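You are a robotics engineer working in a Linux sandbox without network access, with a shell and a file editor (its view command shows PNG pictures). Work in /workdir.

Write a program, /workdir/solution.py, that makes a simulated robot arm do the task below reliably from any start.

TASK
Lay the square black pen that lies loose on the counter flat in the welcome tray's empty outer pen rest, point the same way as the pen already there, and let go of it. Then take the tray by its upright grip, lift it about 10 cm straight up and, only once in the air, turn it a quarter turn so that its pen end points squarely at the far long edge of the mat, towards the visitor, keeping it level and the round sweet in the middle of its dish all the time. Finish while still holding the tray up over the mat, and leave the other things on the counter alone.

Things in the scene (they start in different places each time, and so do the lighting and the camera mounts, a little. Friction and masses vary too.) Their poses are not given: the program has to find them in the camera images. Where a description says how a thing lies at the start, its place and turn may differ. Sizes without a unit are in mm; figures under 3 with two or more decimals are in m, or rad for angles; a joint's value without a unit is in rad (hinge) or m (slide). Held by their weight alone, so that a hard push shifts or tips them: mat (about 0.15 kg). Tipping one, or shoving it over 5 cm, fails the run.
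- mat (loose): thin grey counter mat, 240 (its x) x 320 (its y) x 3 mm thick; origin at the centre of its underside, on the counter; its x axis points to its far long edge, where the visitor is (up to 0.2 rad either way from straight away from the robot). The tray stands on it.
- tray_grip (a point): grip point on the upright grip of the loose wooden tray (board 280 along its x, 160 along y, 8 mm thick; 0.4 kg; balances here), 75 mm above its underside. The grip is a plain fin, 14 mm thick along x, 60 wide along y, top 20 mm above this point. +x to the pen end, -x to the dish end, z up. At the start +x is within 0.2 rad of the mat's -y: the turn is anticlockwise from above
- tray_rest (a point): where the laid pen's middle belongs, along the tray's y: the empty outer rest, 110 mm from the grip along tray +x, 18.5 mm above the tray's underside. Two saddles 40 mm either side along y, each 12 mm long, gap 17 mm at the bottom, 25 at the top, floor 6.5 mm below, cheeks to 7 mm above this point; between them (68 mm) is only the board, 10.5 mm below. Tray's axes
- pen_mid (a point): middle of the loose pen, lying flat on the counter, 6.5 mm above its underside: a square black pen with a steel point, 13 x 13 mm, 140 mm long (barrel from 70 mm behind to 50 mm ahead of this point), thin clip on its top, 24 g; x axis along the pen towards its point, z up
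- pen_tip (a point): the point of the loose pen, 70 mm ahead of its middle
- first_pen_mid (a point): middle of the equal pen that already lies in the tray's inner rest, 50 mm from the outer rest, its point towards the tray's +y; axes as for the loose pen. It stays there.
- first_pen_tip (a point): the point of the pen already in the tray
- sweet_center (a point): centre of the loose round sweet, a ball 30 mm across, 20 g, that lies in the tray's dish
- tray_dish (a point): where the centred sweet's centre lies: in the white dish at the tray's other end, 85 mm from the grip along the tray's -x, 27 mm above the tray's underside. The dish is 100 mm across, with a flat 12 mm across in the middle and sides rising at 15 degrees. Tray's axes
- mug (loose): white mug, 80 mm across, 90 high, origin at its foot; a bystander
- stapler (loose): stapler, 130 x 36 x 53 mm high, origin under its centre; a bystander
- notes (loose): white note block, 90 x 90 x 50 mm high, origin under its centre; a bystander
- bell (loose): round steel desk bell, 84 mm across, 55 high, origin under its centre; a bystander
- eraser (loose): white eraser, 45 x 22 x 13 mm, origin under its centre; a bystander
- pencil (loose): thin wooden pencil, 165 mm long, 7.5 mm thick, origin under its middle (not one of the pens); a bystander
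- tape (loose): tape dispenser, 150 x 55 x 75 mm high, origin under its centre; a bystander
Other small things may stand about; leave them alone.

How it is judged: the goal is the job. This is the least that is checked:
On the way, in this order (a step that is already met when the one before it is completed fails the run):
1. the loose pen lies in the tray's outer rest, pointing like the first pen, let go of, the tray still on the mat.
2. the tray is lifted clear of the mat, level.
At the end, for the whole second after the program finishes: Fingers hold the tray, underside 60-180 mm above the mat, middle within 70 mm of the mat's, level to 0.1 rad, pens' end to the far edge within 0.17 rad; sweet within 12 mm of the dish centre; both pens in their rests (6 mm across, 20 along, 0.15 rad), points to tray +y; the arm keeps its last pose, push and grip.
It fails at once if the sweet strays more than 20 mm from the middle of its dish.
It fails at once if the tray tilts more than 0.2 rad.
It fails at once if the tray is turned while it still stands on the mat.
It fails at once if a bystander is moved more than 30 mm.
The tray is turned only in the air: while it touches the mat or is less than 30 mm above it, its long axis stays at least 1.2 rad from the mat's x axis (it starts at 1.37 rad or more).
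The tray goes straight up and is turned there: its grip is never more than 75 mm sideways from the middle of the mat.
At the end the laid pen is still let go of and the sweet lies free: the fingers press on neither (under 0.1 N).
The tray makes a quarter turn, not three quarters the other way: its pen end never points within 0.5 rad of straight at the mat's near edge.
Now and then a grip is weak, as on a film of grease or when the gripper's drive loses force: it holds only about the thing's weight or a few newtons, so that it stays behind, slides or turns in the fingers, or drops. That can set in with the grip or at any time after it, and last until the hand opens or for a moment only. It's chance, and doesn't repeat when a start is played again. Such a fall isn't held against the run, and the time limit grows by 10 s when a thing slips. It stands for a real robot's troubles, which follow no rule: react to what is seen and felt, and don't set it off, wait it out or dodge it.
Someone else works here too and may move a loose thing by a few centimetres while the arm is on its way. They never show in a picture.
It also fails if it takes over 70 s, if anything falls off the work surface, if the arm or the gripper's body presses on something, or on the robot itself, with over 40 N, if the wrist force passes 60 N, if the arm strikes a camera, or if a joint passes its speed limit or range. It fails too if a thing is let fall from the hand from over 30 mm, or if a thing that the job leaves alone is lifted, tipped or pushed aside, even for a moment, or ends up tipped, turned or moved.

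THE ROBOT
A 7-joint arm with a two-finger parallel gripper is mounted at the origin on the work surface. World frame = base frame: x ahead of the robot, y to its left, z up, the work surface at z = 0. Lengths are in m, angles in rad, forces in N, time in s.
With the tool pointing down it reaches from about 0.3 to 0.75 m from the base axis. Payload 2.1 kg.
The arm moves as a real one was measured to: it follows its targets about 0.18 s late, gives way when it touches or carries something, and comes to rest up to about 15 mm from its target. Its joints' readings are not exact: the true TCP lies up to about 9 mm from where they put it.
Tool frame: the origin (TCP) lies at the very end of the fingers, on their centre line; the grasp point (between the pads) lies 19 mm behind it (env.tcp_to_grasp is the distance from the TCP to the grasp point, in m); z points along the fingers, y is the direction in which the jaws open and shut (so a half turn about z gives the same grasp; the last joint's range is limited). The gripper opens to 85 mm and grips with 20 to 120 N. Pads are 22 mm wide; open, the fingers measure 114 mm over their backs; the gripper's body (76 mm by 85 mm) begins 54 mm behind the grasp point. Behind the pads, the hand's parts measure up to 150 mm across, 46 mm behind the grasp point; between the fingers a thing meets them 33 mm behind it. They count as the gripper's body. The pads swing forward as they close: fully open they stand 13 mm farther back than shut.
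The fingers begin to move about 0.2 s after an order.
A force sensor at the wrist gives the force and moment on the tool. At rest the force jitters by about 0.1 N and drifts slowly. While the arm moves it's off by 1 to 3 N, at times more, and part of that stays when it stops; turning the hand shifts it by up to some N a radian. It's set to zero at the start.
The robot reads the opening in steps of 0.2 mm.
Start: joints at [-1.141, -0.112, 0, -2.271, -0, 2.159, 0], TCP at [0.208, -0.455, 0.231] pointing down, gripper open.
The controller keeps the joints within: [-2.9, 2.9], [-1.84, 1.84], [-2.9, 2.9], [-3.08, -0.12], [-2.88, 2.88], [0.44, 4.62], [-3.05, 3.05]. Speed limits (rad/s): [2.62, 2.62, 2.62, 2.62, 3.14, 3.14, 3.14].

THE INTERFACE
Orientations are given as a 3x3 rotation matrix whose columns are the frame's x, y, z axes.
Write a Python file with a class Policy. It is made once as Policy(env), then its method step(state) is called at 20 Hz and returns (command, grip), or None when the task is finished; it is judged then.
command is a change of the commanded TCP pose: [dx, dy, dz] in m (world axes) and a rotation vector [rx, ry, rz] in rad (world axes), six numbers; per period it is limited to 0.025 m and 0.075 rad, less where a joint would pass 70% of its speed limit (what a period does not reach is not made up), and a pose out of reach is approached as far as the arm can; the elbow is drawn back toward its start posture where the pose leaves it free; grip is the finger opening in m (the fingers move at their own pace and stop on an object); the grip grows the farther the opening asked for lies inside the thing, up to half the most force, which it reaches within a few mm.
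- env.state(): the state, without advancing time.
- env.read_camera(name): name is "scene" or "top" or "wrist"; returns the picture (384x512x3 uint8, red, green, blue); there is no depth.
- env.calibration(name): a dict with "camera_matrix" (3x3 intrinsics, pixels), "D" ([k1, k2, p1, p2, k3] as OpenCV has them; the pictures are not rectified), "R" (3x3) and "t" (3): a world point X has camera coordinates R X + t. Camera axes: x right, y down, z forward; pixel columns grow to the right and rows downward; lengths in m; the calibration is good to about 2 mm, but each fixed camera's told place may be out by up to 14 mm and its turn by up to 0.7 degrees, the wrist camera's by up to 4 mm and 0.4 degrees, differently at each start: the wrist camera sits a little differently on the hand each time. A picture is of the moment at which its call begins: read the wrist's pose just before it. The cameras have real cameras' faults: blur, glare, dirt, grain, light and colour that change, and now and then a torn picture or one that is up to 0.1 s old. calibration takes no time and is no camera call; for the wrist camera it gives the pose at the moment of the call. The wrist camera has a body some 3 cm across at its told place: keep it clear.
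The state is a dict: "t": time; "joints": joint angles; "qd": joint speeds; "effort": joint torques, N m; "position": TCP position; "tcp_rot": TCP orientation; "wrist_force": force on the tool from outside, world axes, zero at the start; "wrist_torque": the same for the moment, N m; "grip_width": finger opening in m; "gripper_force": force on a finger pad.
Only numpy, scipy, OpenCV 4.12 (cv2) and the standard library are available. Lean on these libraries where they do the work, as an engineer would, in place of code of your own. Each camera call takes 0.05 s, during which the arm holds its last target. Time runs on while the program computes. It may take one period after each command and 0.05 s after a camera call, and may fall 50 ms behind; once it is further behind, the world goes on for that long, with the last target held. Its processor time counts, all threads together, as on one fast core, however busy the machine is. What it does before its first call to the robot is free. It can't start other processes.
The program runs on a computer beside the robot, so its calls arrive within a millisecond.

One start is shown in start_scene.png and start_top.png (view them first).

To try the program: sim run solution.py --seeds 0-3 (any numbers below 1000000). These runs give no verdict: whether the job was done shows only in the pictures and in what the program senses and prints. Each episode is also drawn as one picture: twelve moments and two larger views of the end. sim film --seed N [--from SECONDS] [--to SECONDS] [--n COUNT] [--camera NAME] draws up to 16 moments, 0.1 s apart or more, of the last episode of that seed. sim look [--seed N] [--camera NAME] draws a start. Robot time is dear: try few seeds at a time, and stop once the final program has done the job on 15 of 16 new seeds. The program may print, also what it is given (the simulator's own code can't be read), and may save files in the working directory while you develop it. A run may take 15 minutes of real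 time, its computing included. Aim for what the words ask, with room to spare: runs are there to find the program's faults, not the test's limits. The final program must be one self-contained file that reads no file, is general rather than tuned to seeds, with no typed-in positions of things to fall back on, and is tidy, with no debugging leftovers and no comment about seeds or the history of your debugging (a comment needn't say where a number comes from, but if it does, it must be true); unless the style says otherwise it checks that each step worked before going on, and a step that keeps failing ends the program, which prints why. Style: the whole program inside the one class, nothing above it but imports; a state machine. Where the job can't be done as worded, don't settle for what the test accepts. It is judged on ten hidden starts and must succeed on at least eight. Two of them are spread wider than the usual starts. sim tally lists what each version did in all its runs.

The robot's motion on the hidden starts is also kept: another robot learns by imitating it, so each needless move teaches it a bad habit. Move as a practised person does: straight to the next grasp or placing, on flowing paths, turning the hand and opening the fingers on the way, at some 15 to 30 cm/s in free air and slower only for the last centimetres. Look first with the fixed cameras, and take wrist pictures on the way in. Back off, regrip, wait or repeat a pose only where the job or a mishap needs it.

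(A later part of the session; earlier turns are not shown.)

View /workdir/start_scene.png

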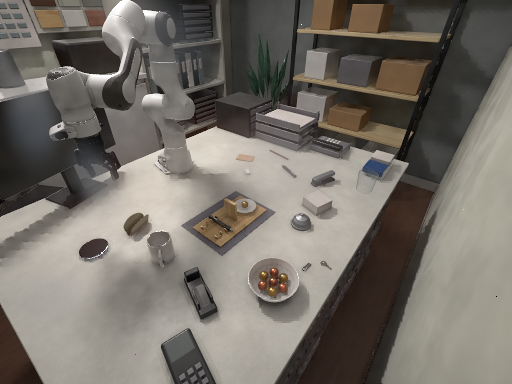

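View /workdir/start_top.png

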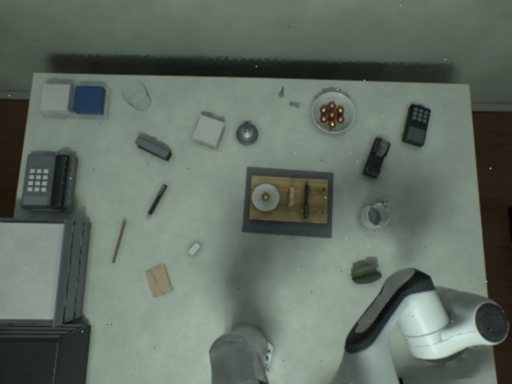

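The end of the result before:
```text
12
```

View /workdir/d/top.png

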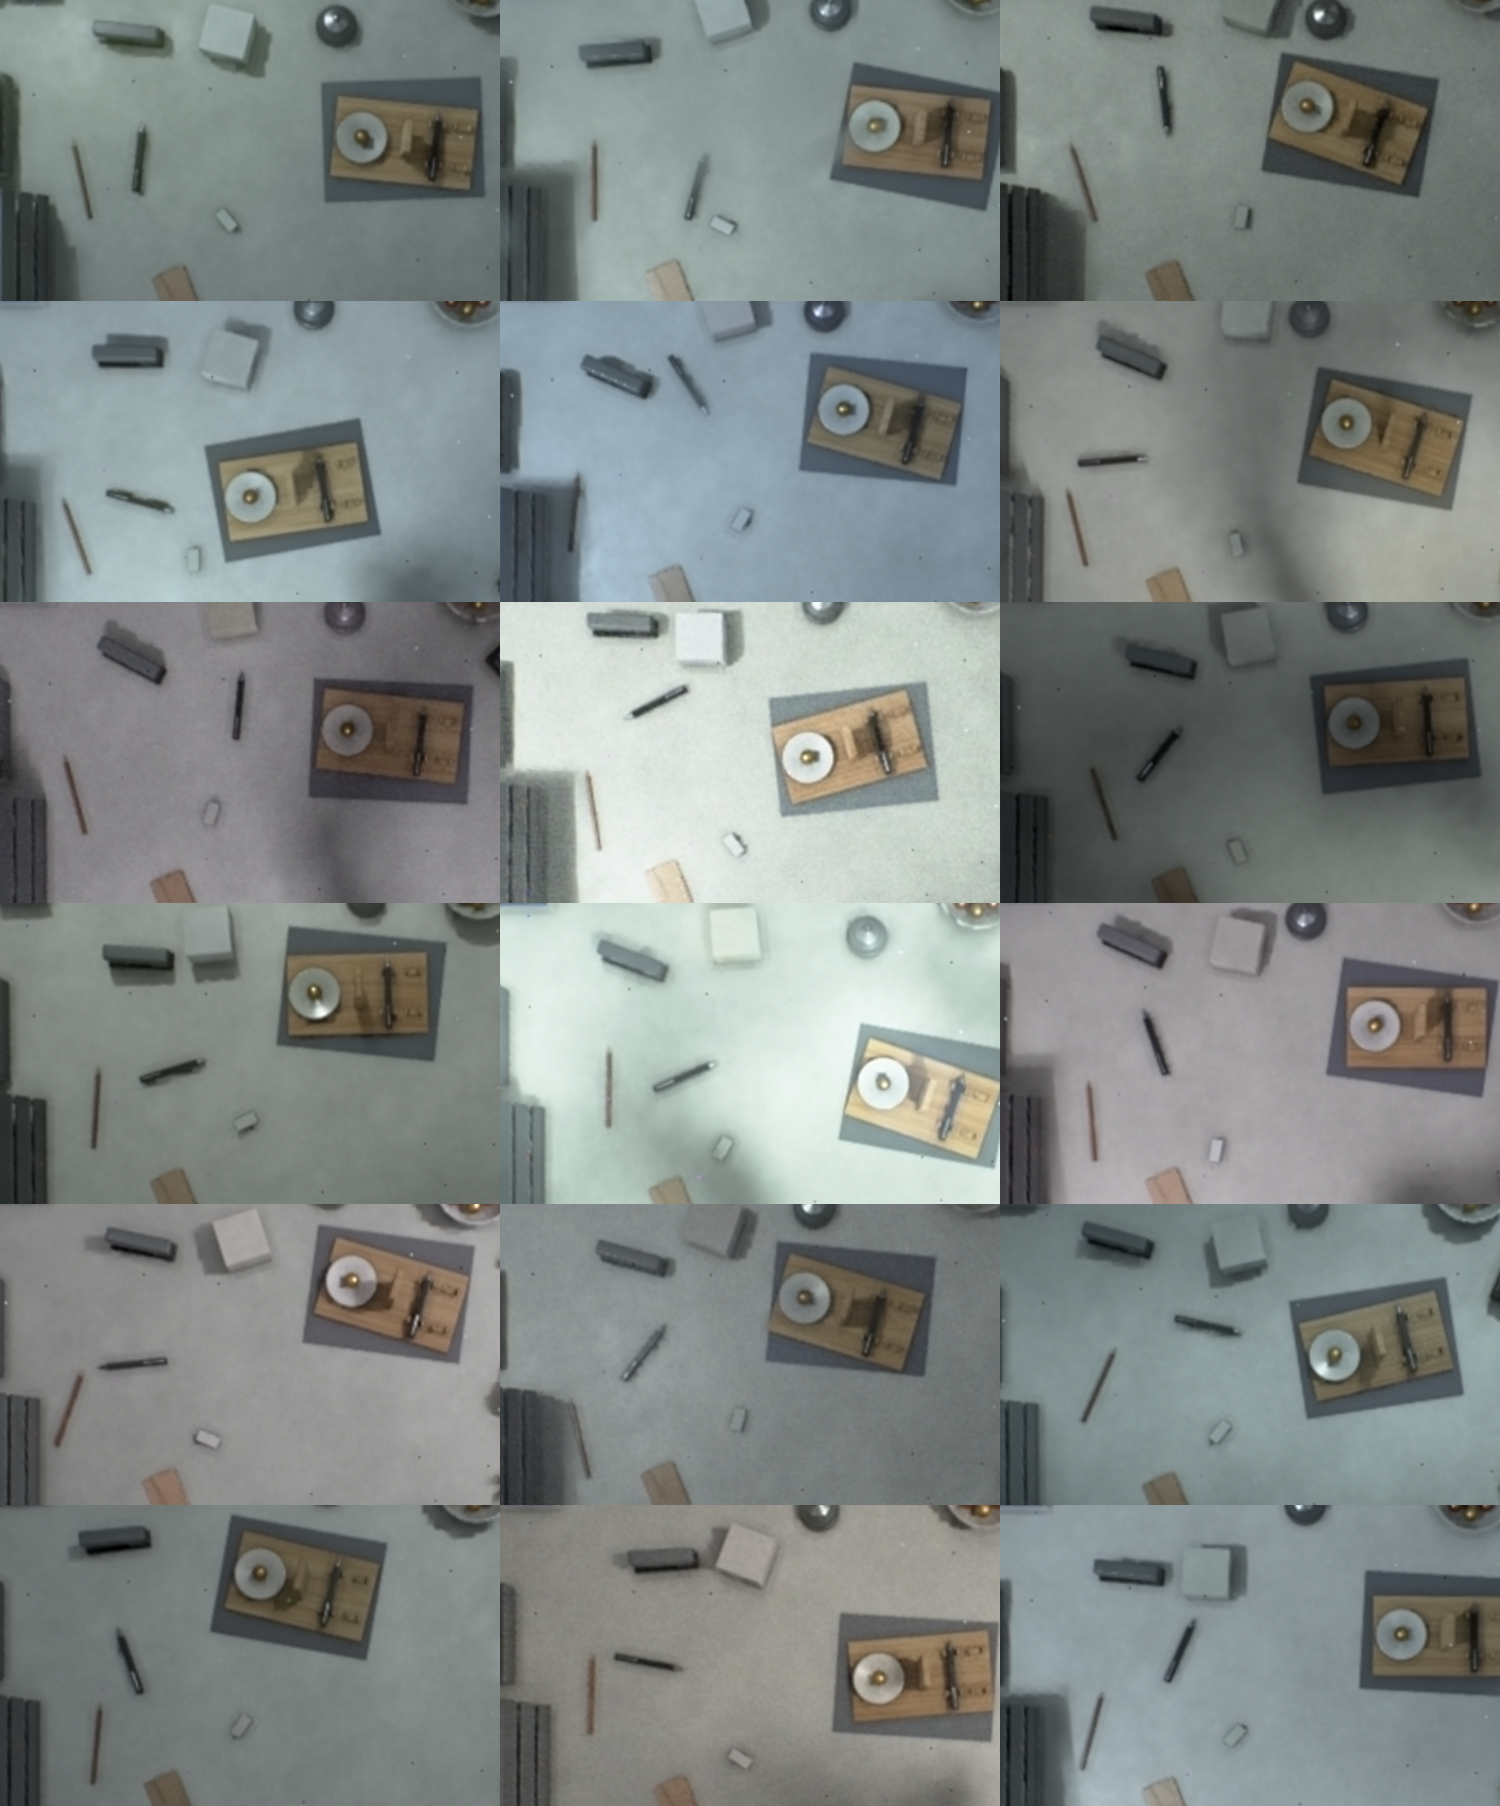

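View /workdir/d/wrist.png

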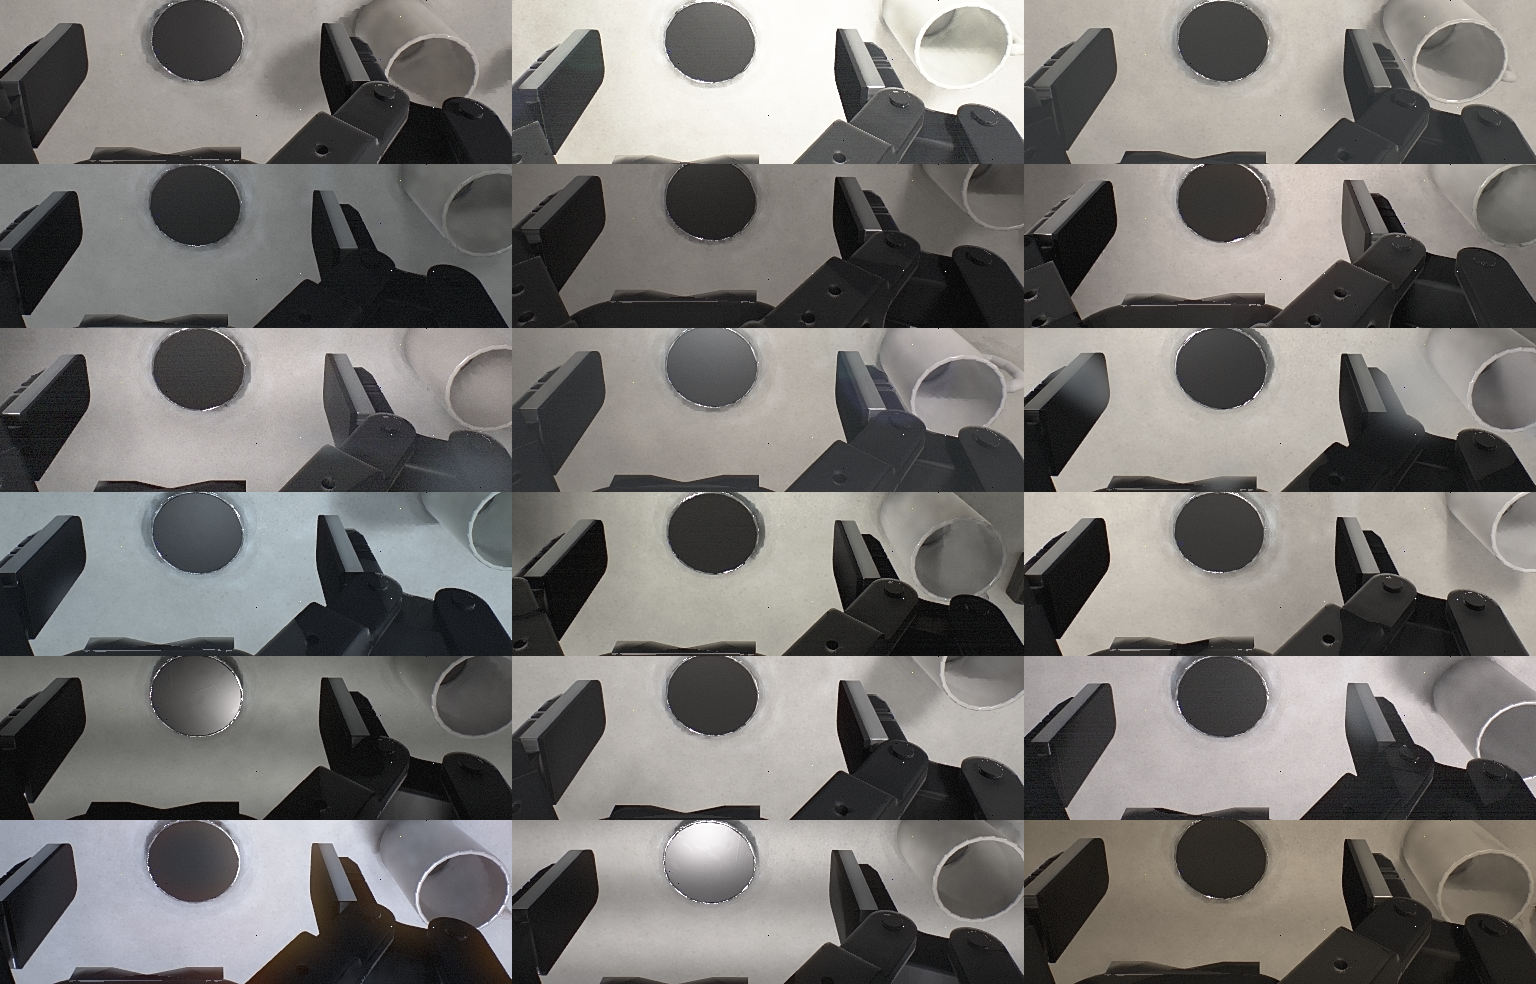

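```bash
cd /workdir; cat > vis.py <<'E'
import numpy as np, cv2
from scipy.spatial.transform import Rotation
def proj(k,X):
    c=X@k['R'].T+k['t']; u=c[...,:2]/np.maximum(c[...,2:],1e-3)
    r2=(u*u).sum(-1,keepdims=True); u=u*(1+k['D'][0]*r2+k['D'][1]*r2*r2)
    K=k['camera_matrix']; return u*np.diag(K)[:2]+K[:2,2]
def sample(im,uv): return cv2.remap(im,uv.astype('f'),None,cv2.INTER_LINEAR,borderMode=cv2.BORDER_REPLICATE)
def Rz(a): c,s=np.cos(a),np.sin(a); return np.array([[c,-s,0],[s,c,0],[0,0,1]])
def grid(xs,ys,z):
    x,y=np.meshgrid(xs,ys,indexing='ij'); return np.stack([x,y,0*x+z],-1)
def find_tray(im,k):
    X=grid(np.arange(.2,.85,.004),np.arange(-.6,.6,.004),.011)
    v=np.log(sample(cv2.GaussianBlur(im,(3,3),0),proj(k,X)).astype('f')+8)
    w=v[...,0]-v[...,2]; w-=np.median(w)
    m=cv2.morphologyEx((w>.17).astype('uint8'),cv2.MORPH_CLOSE,np.ones((9,9)))
    best=None
    for c in cv2.findContours(m,cv2.RETR_EXTERNAL,cv2.CHAIN_APPROX_NONE)[0]:
        (cx,cy),(a,b),ang=cv2.minAreaRect(X[c[:,0,1],c[:,0,0],:2].astype('f'))
        ang=np.radians(ang)
        if a<b: a,b,ang=b,a,ang+np.pi/2
        e=abs(a-.28)+abs(b-.16)
        if np.sin(ang)>0: ang-=np.pi
        if best is None or e<best[0]: best=(e,np.array([cx,cy,.003,ang]))
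    return best
def pens(im,k,xs,ys):
    res=xs[1]-xs[0]
    X=grid(xs,ys,.008)
    L=np.log(im.astype('f')+8)
    g=cv2.GaussianBlur(sample(L[...,0],proj(k,X)),(0,0),.8)
    n=int(.03/res)|1
    bh=cv2.morphologyEx(g,cv2.MORPH_BLACKHAT,cv2.getStructuringElement(cv2.MORPH_ELLIPSE,(n,n)))
    out=[]
    for th in (.15,.3,.55):
      for c in cv2.findContours((bh>th).astype('uint8'),cv2.RETR_LIST,cv2.CHAIN_APPROX_NONE)[0]:
        if len(c)<.12/res: continue
        P=X[c[:,0,1],c[:,0,0],:2].astype('f')
        (cx,cy),(a,b),ang=cv2.minAreaRect(P)
        if not(.09<max(a,b)<.19 and min(a,b)<.04): continue
        d=cv2.fitLine(P,cv2.DIST_L2,0,.01,.01).ravel(); ang=np.arctan2(d[1],d[0])
        G=grid(np.arange(-55,56)*.002,np.arange(-14,15)*.002,.008)@Rz(ang).T+[cx,cy,0]
        S=sample(L,proj(k,G))
        out.append((cx,cy,ang,S,th))
    return out
E
cat > t1.py <<'E'
from vis import *
import pickle,glob,time
np.set_printoptions(precision=3,suppress=True,linewidth=200)
Ds=[pickle.load(open(f,'rb')) for f in sorted(glob.glob('d/start*.pkl'))]
rows=[]
for D in Ds:
    im,k=D['top'][0][0],D['top'][1]
    t=time.time();print(find_tray(im,k),end=' ')
    o=pens(im,k,np.arange(.15,.85,.003),np.arange(-.7,.7,.003)); print(time.time()-t,len(o))
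    r=np.zeros((111,30*14,3),'uint8')
    for i,c in enumerate(o[:14]): r[:,i*30:i*30+29]=np.clip(np.exp(c[3])-8,0,255)
    rows.append(r)
cv2.imwrite('d/a.png',cv2.resize(np.vstack([np.hstack(rows[i:i+3]) for i in range(0,18,3)])[...,::-1],None,fx=1.5,fy=1.5))
cv2.imwrite('d/b.png',cv2.resize(Ds[7]['wrist'][0][0][220:,:420,::-1],None,fx=4,fy=4,interpolation=0))
E
python3 t1.py
```

View /workdir/d/a.png

View /workdir/d/b.png

```text
(0.011348870992660492, array([ 0.514, -0.158,  0.003, -1.67 ])) 0.026488780975341797 15
(0.009235528707504242, array([ 0.536, -0.183,  0.003, -1.681])) 0.01743626594543457 14
(0.023669374585151642, array([ 0.554, -0.046,  0.003, -1.916])) 0.0178070068359375 16
(0.017378432154655427, array([ 0.42 ,  0.064,  0.003, -1.424])) 0.01880812644958496 20
(0.0013532888889312977, array([ 0.557, -0.118,  0.003, -1.845])) 0.01609182357788086 12
(0.014103097319602936, array([ 0.527, -0.124,  0.003, -1.893])) 0.015806198120117188 12
(0.01586135983467099, array([ 0.533, -0.128,  0.003, -1.681])) 0.016492605209350586 13
(0.0040092891454696356, array([ 0.51 , -0.049,  0.003, -1.301])) 0.016204833984375 11
(0.008384925723075837, array([ 0.56 , -0.142,  0.003, -1.51 ])) 0.01636219024658203 13
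(0.010937151908874482, array([ 0.618, -0.064,  0.003, -1.543])) 0.016721487045288086 13
(0.0038378363847732244, array([ 0.41 , -0.194,  0.003, -1.899])) 0.014173746109008789 6
(6.198883059638227e-08, array([ 0.552, -0.184,  0.003, -1.571])) 0.016208887100219727 13
(0.010944647192954987, array([ 0.618, -0.132,  0.003, -1.862])) 0.01663994789123535 15
(0.0111277228593826, array([ 0.584, -0.042,  0.003, -1.869])) 0.015580177307128906 11
(0.006265548467636078, array([ 0.515, -0.1  ,  0.003, -1.326])) 0.015956878662109375 12
(0.0142368799448013, array([ 0.638,  0.046,  0.003, -1.809])) 0.018144607543945312 18
(0.010537919998168915, array([ 0.458, -0.19 ,  0.003, -1.493])) 0.016193866729736328 13
(0.007999894618988007, array([ 0.538, -0.234,  0.003, -1.571])) 0.01730966567993164 15
```

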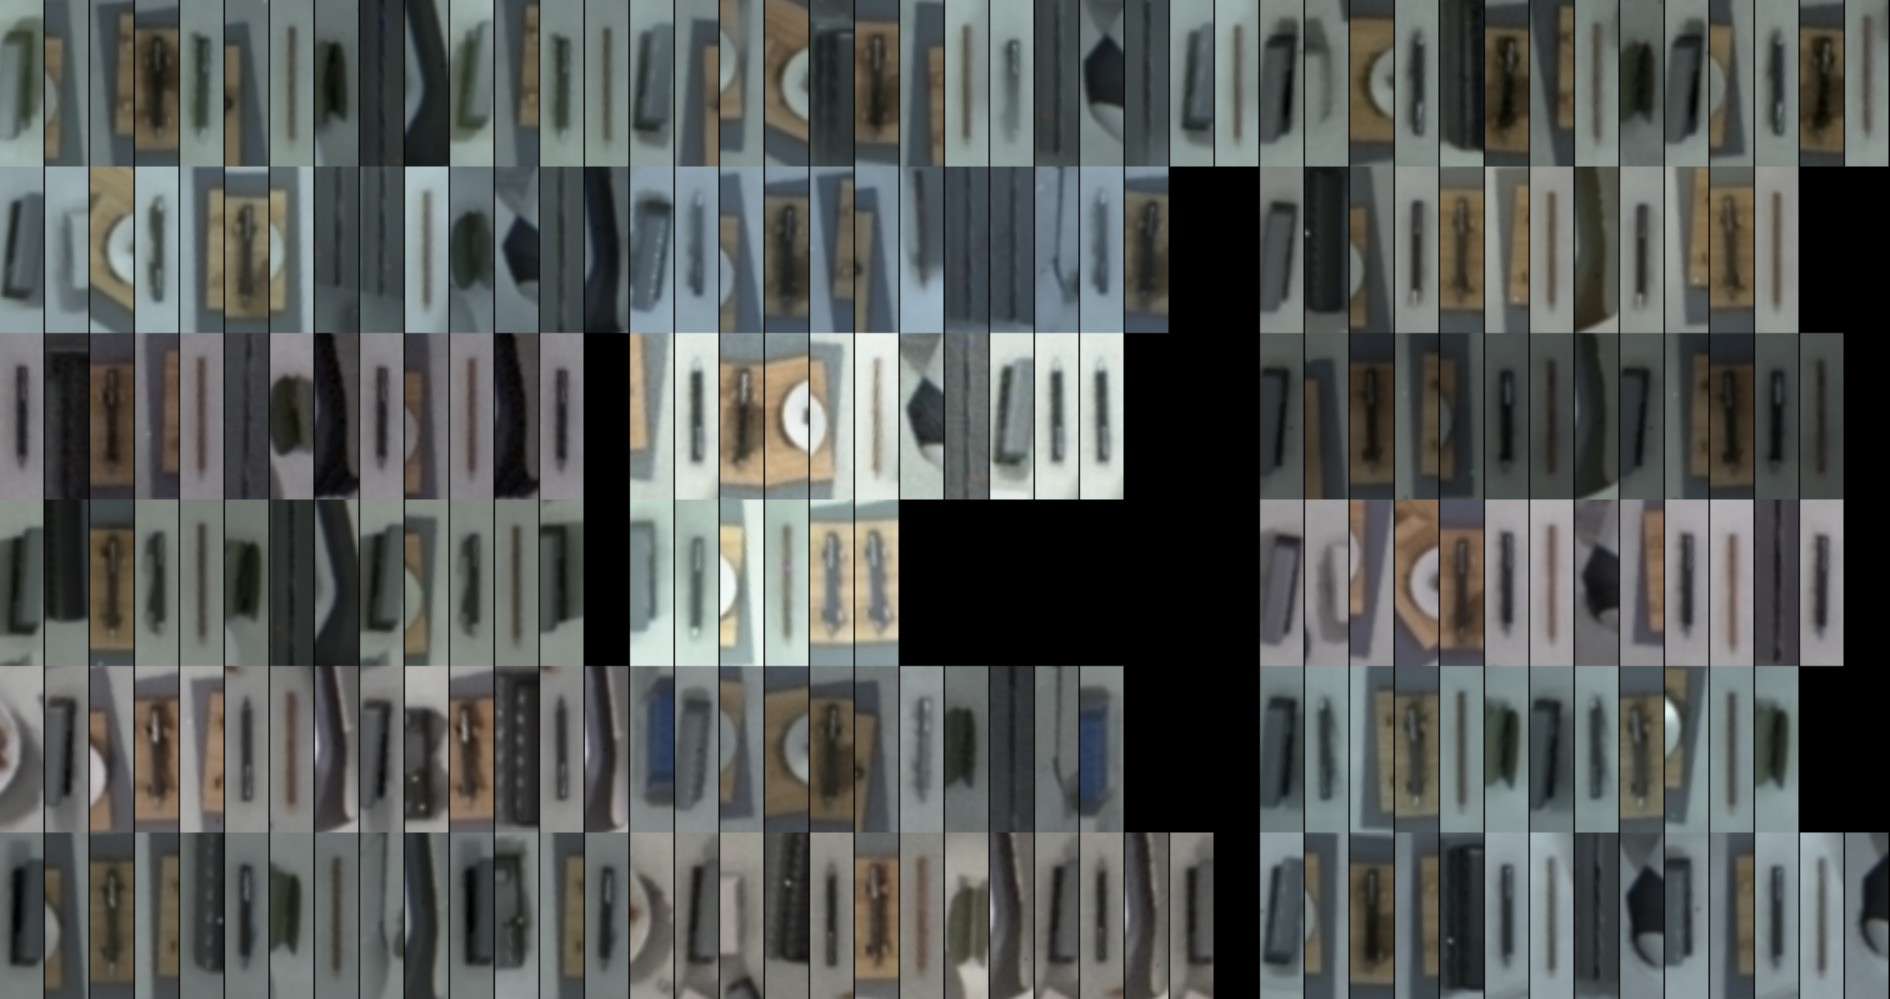

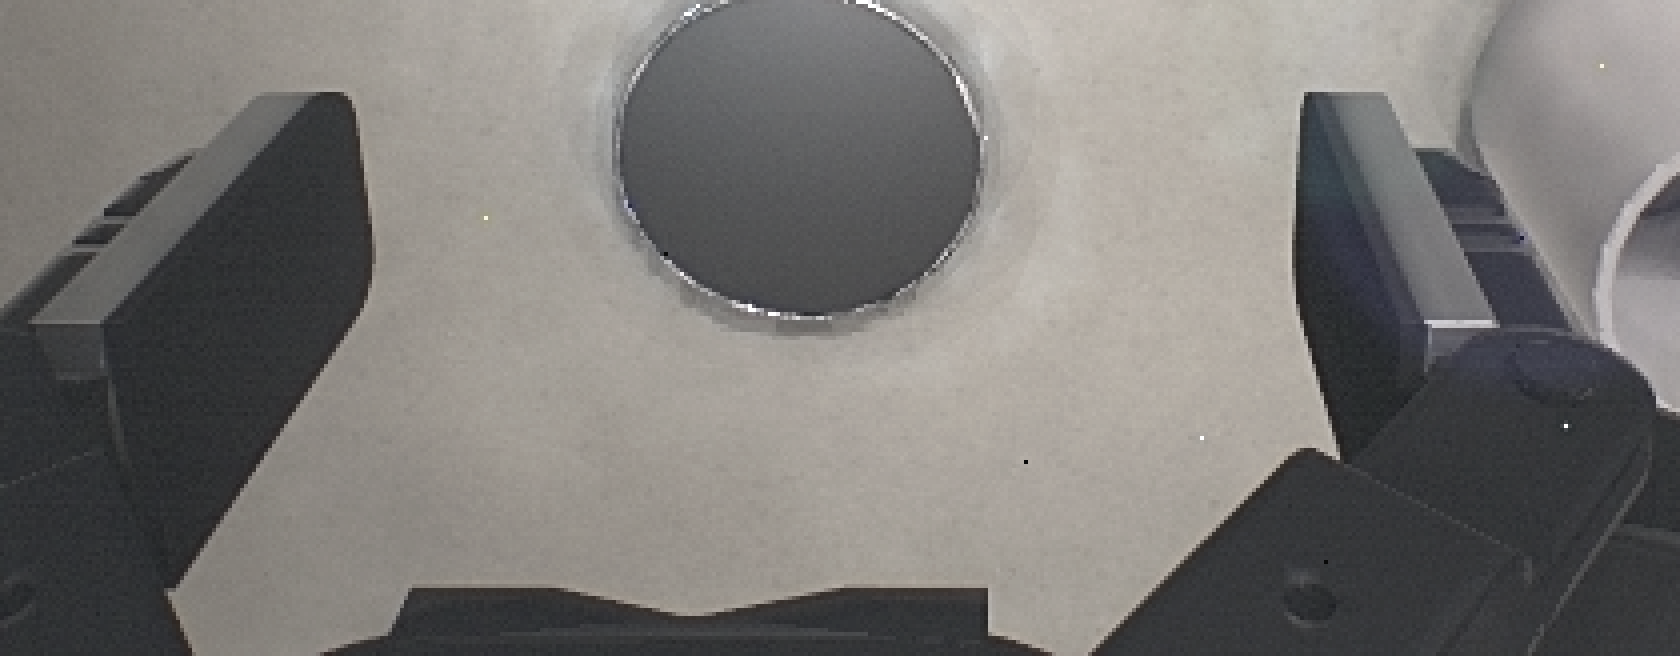

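```bash
cd /workdir; cat >> vis.py <<'E'
from scipy.ndimage import gaussian_filter1d
def judge(S,counter):
    s=np.arange(-55,56)*2.
    g=S.mean(-1); w=S[...,0]-S[...,2]
    mid=abs(s)<50
    core=np.median(g[mid,12:17]); fl=np.median(g[mid,2:5]),np.median(g[mid,24:27])
    ends=np.median(g[s<-82,12:17]),np.median(g[s>82,12:17])
    brown=np.median(w[mid,12:17])-np.median(w[mid][:,[2,3,4,24,25,26]])
    tint=abs(np.median(w[mid][:,[2,3,4,24,25,26]])-(counter[0]-counter[2]))
    score=min(min(fl)-core,max(ends)-core,.5)-3*max(brown-.05,0)-2*max(tint-.08,0)-.5*abs(fl[0]-fl[1])-max(counter.mean()-min(fl)-.35,0)
    lin=np.exp(g); bg=np.maximum(lin[:,2:5].mean(1),lin[:,24:27].mean(1)); bg=np.polyval(np.polyfit(s,bg,1),s)
    d=1-lin[:,11:18].mean(1)/bg
    res=[]
    for sg in (1,-1):
        best=(9,0)
        for o in range(-24,25,2):
            u=sg*(s-o)
            bar=((u>-70)&(u<=50))*1.
            A=np.stack([bar,bar*u/60,((u>50)&(u<=72))*1.,(u>-64)&(u<-26),np.ones_like(u)],1)
            A=gaussian_filter1d(A,1.5,axis=0)
            A[:,0]+=.35*A[:,2]-.12*A[:,3]; A=A[:,[0,1,4]]
            c=np.linalg.lstsq(A,d,rcond=None)[0]
            best=min(best,(np.std(A@c-d),o))
        res.append(best)
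    return score,np.log(res[1][0]/res[0][0])
def fit(ch,k,segs,pose,free,radii,step=.002,dbg=None):
    P=[];N=[]
    for a,b,n in segs:
        m=max(3,int(np.linalg.norm(np.subtract(a,b))/step)); P.append(np.linspace(a,b,m)); N+= [(np.subtract(b,a)/np.linalg.norm(np.subtract(a,b)),n)]*m
    P=np.vstack(P);N=np.array(N); pose=np.array(pose,float)
    f=lambda p,Q: proj(k,Q@Rz(p[3]).T+p[:3])
    for r in radii:
        uv=f(pose,P); t=f(pose,P+1e-3*N[:,0])-uv; n=t[:,::-1]*[1,-1]; n/=np.linalg.norm(n,axis=1)[:,None]
        n*=np.sign(((f(pose,P+1e-3*N[:,1])-uv)*n).sum(1))[:,None]
        o=np.arange(-r-1,r+1.1,.25)
        pr=sample(ch,uv[:,None]+o[None,:,None]*n[:,None]); g=gaussian_filter1d(pr,3,axis=1,order=1,mode='nearest')
        e=o[g.argmax(1)]
        J=np.stack([((f(pose+1e-4*np.eye(4)[i],P)-uv)*n).sum(1)/1e-4 for i in free],1)
        w=np.ones(len(e))
        for _ in range(8):
            dx=np.linalg.lstsq(J*w[:,None],e*w,rcond=None)[0]; rr=e-J@dx; w=1/np.sqrt(1+rr**2)
        pose[free]+=dx
    return pose,rr
E
cat > t2.py <<'E'
from vis import *
import pickle,glob,time
np.set_printoptions(precision=2,suppress=True,linewidth=200)
Ds=[pickle.load(open(f,'rb')) for f in sorted(glob.glob('d/start*.pkl'))]
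T=np.radians([0,0,180,-90,200,-90,0,110,-40,-70,-70,20,90,-35,-100,20,-100,-20])
for D,tr in zip(Ds,T):
    for cam in ('top','scene'):
        im,k=D[cam][0][0],D[cam][1]
        o=pens(im,k,np.arange(.15,.85,.003),np.arange(-.7,.7,.003))
        counter=np.median(np.log(sample(im,proj(k,grid(np.arange(.3,.8,.02),np.arange(-.5,.5,.02),0)))+8.),(0,1))
        r=sorted([(*judge(c[3],counter),*c[:3]) for c in o],reverse=True)
        b=r[0]; sec=[x for x in r if np.hypot(x[2]-b[2],x[3]-b[3])>.03]
        print(cam,np.array(b),'DIR %.2f'%(b[1]*np.sign(np.cos(b[4]-tr))),np.array(sec[0])[[0,2,3]] if sec else '',end=' ')
    print()
segs=[]
for s in (1,-1):
    y=s*.0427
    segs+=[((-.007,y,-.013),(.007,y,-.013),(0,-s,0)),((-.011,y+s*.0015,-.0138),(-.011,y+s*.006,-.0138),(-1,0,0)),((.011,y,-.018),(.011,y,-.045 if s>0 else -.033),(0,-s,0))]
R=[];Q=[]
for D in Ds:
    k=dict(D['wrist'][1]);st=D['st']; k['t']=k['t']+k['R']@st['position'];k['R']=k['R']@st['tcp_rot']
    for im in D['wrist'][0][:2]:
        p,rr=fit(np.sqrt(im.mean(-1).astype('f')),k,segs,[0,0,0,0],[0,1,2],[14,10,5,3],.001)
        print(p[:3]*1e3,'%.2f'%np.std(rr),end=' ')
    print(); R.append(rr);Q.append(p)
print(np.median(R,0),np.mean(Q,0)*1e3)
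E
python3 t2.py
```

```text
top [ 0.49  0.58  0.48  0.37 -0.09] DIR 0.58 [0.29 0.44 0.49] scene [ 0.24  0.04  0.54 -0.3  -0.11] DIR 0.04 [-0.11  0.41  0.64] 
top [ 0.45  0.61  0.42  0.26 -0.25] DIR 0.61 [ 0.29  0.59 -0.05] scene [ 0.5   0.17  0.39  0.28 -0.3 ] DIR 0.17 [0.38 0.67 0.5 ] 
top [ 0.5  -0.89  0.6   0.32  0.09] DIR 0.89 [0.35 0.6  0.1 ] scene [-0.6  -0.15  0.5  -0.08 -0.37] DIR 0.15 [-0.92  0.42  0.49] 
top [ 0.48 -0.77  0.4   0.38  1.31] DIR 0.77 [0.38 0.67 0.14] scene [ 0.48 -0.7   0.42  0.36  1.33] DIR 0.70 [0.16 0.34 0.47] 
top [ 0.5  -1.07  0.64  0.28  0.58] DIR 1.07 [ 0.17  0.18 -0.45] scene [ 0.49 -0.74  0.64  0.27  0.6 ] DIR 0.74 [0.32 0.62 0.02] 
top [ 0.49  1.51  0.48  0.43 -1.47] DIR 1.51 [0.33 0.55 0.02] scene [ 0.35  0.14  0.47  0.44 -1.44] DIR 0.14 [0.25 0.54 0.03] 
top [ 0.49  0.83  0.59  0.17 -0.09] DIR 0.83 [0.15 0.41 0.5 ] scene [ 0.47  1.14  0.59  0.18 -0.05] DIR 1.14 [0.16 0.28 0.67] 
top [ 0.49 -0.46  0.6   0.33 -1.13] DIR 0.46 [0.26 0.47 0.09] scene [ 0.47  0.15  0.73  0.45 -1.43] DIR -0.15 [0.34 0.57 0.34] 
top [ 0.48  0.48  0.49  0.34 -0.66] DIR 0.48 [0.25 0.66 0.32] scene [ 0.49  0.67  0.52  0.31 -0.68] DIR 0.67 [ 0.11  0.67 -0.2 ] 
top [ 0.5   0.98  0.46  0.31 -1.27] DIR 0.98 [0.46 0.6  0.08] scene [ 0.49  0.24  0.46  0.33 -1.26] DIR 0.24 [0.18 0.69 0.4 ] 
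top [ 0.5   0.46  0.45  0.29 -1.14] DIR 0.46 [0.2  0.43 0.43] scene [ 0.45  0.46  0.46  0.28 -1.16] DIR 0.46 [ 0.08  0.52 -0.17] 
top [0.5  0.79 0.52 0.34 0.33] DIR 0.79 [0.45 0.7  0.12] scene [0.46 0.89 0.53 0.36 0.32] DIR 0.89 [ 0.25  0.55 -0.32] 
top [ 0.5  -0.4   0.48  0.39 -1.48] DIR 0.40 [ 0.42  0.2  -0.52] scene [ 0.48  0.06  0.5   0.35 -1.43] DIR -0.06 [ 0.17  0.64 -0.  ] 
top [ 0.44  0.16  0.5   0.36 -0.63] DIR 0.16 [0.41 0.63 0.1 ] scene [ 0.06  0.53  0.48  0.35 -0.69] DIR 0.53 [-0.27  0.31  0.46] 
top [ 0.48 -0.09  0.51  0.05  0.29] DIR 0.09 [0.48 0.56 0.24] scene [ 0.27 -0.02  0.79 -0.35 -0.22] DIR -0.02 [-0.28  0.55  0.24] 
top [0.5  0.49 0.48 0.39 0.38] DIR 0.49 [0.21 0.32 0.46] scene [0.48 0.75 0.48 0.38 0.35] DIR 0.75 [0.03 0.74 0.43] 
top [ 0.5  -0.93  0.49  0.36  1.38] DIR 0.93 [ 0.31  0.19 -0.52] scene [ 0.48 -0.72  0.51  0.37  1.43] DIR 0.72 [0.38 0.72 0.36] 
top [ 0.49  0.81  0.5   0.29 -0.39] DIR 0.81 [0.47 0.35 0.47] scene [ 0.5   0.13  0.52  0.28 -0.41] DIR 0.13 [ 0.1   0.54 -0.39] 
[-2.17 -0.75 -2.25] 0.97 [-2.17 -0.74 -2.24] 0.97 
[ 0.41 -1.95 -1.9 ] 1.03 [ 0.41 -1.96 -1.87] 1.04 
[ 0.9  -1.06  0.54] 1.00 [ 0.97 -1.05  0.46] 0.88 
[-0.15  2.06 -1.12] 1.05 [-0.16  2.06 -1.11] 1.05 
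[-4.79 -1.53  1.59] 1.06 [-4.78 -1.53  1.54] 1.02 
[-2.37 -0.66  2.63] 0.98 [-2.37 -0.67  2.63] 0.97 
[-1.64 -1.84 -3.24] 1.05 [-1.63 -1.85 -3.22] 1.08 
[-1.76 -2.15 -1.12] 1.09 [-1.78 -2.15 -1.13] 1.11 
[-1.18  0.83 -0.76] 0.97 [-1.19  0.82 -0.75] 1.05 
[-1.55  0.44 -1.33] 1.01 [-1.55  0.45 -1.34] 1.00 
[ 1.17 -1.68  1.18] 1.07 [ 1.18 -1.68  1.15] 1.07 
[0.63 1.88 1.28] 1.03 [0.62 1.88 1.29] 1.03 
[-3.32 -0.28 -2.9 ] 1.12 [-3.32 -0.29 -2.88] 1.11 
[-1.82 -2.58 -1.91] 1.13 [-1.81 -2.57 -1.9 ] 1.14 
[-0.14 -1.55 -1.05] 1.12 [-0.14 -1.55 -1.03] 1.12 
[-2.58  2.98 -2.81] 1.11 [-2.57  2.99 -2.79] 1.11 
[ 0.09  0.15 -2.26] 1.05 [ 0.1   0.15 -2.25] 1.03 
[-4.53  0.11 -2.42] 0.92 [-4.52  0.11 -2.46] 0.98 
[ 0.01  0.21  0.21  0.22  0.2   0.12  0.05  0.12  0.05  0.05  0.2   0.03  0.05 -0.01 -3.72 -3.72 -3.72 -3.73 -0.02 -0.02 -0.01 -0.   -0.02 -0.1  -0.01 -0.02 -0.   -0.01 -0.01 -0.01 -0.18 -0.01 -0.1
 -0.19 -0.1  -0.1  -0.01 -0.01 -0.01 -0.01 -0.01 -0.02 -0.1  -0.17 -0.01  0.01  0.12  0.01  0.23  0.13  0.23  0.23  0.02  0.01  0.12  0.22  0.12  0.02  0.   -3.24 -3.24 -3.02 -2.87 -0.01 -0.02 -0.01
 -0.24 -0.01 -0.13 -0.01 -0.13 -0.25 -0.24 -0.12 -0.25 -0.13 -0.26 -0.13] [-1.37 -0.42 -1.    0.  ]
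```

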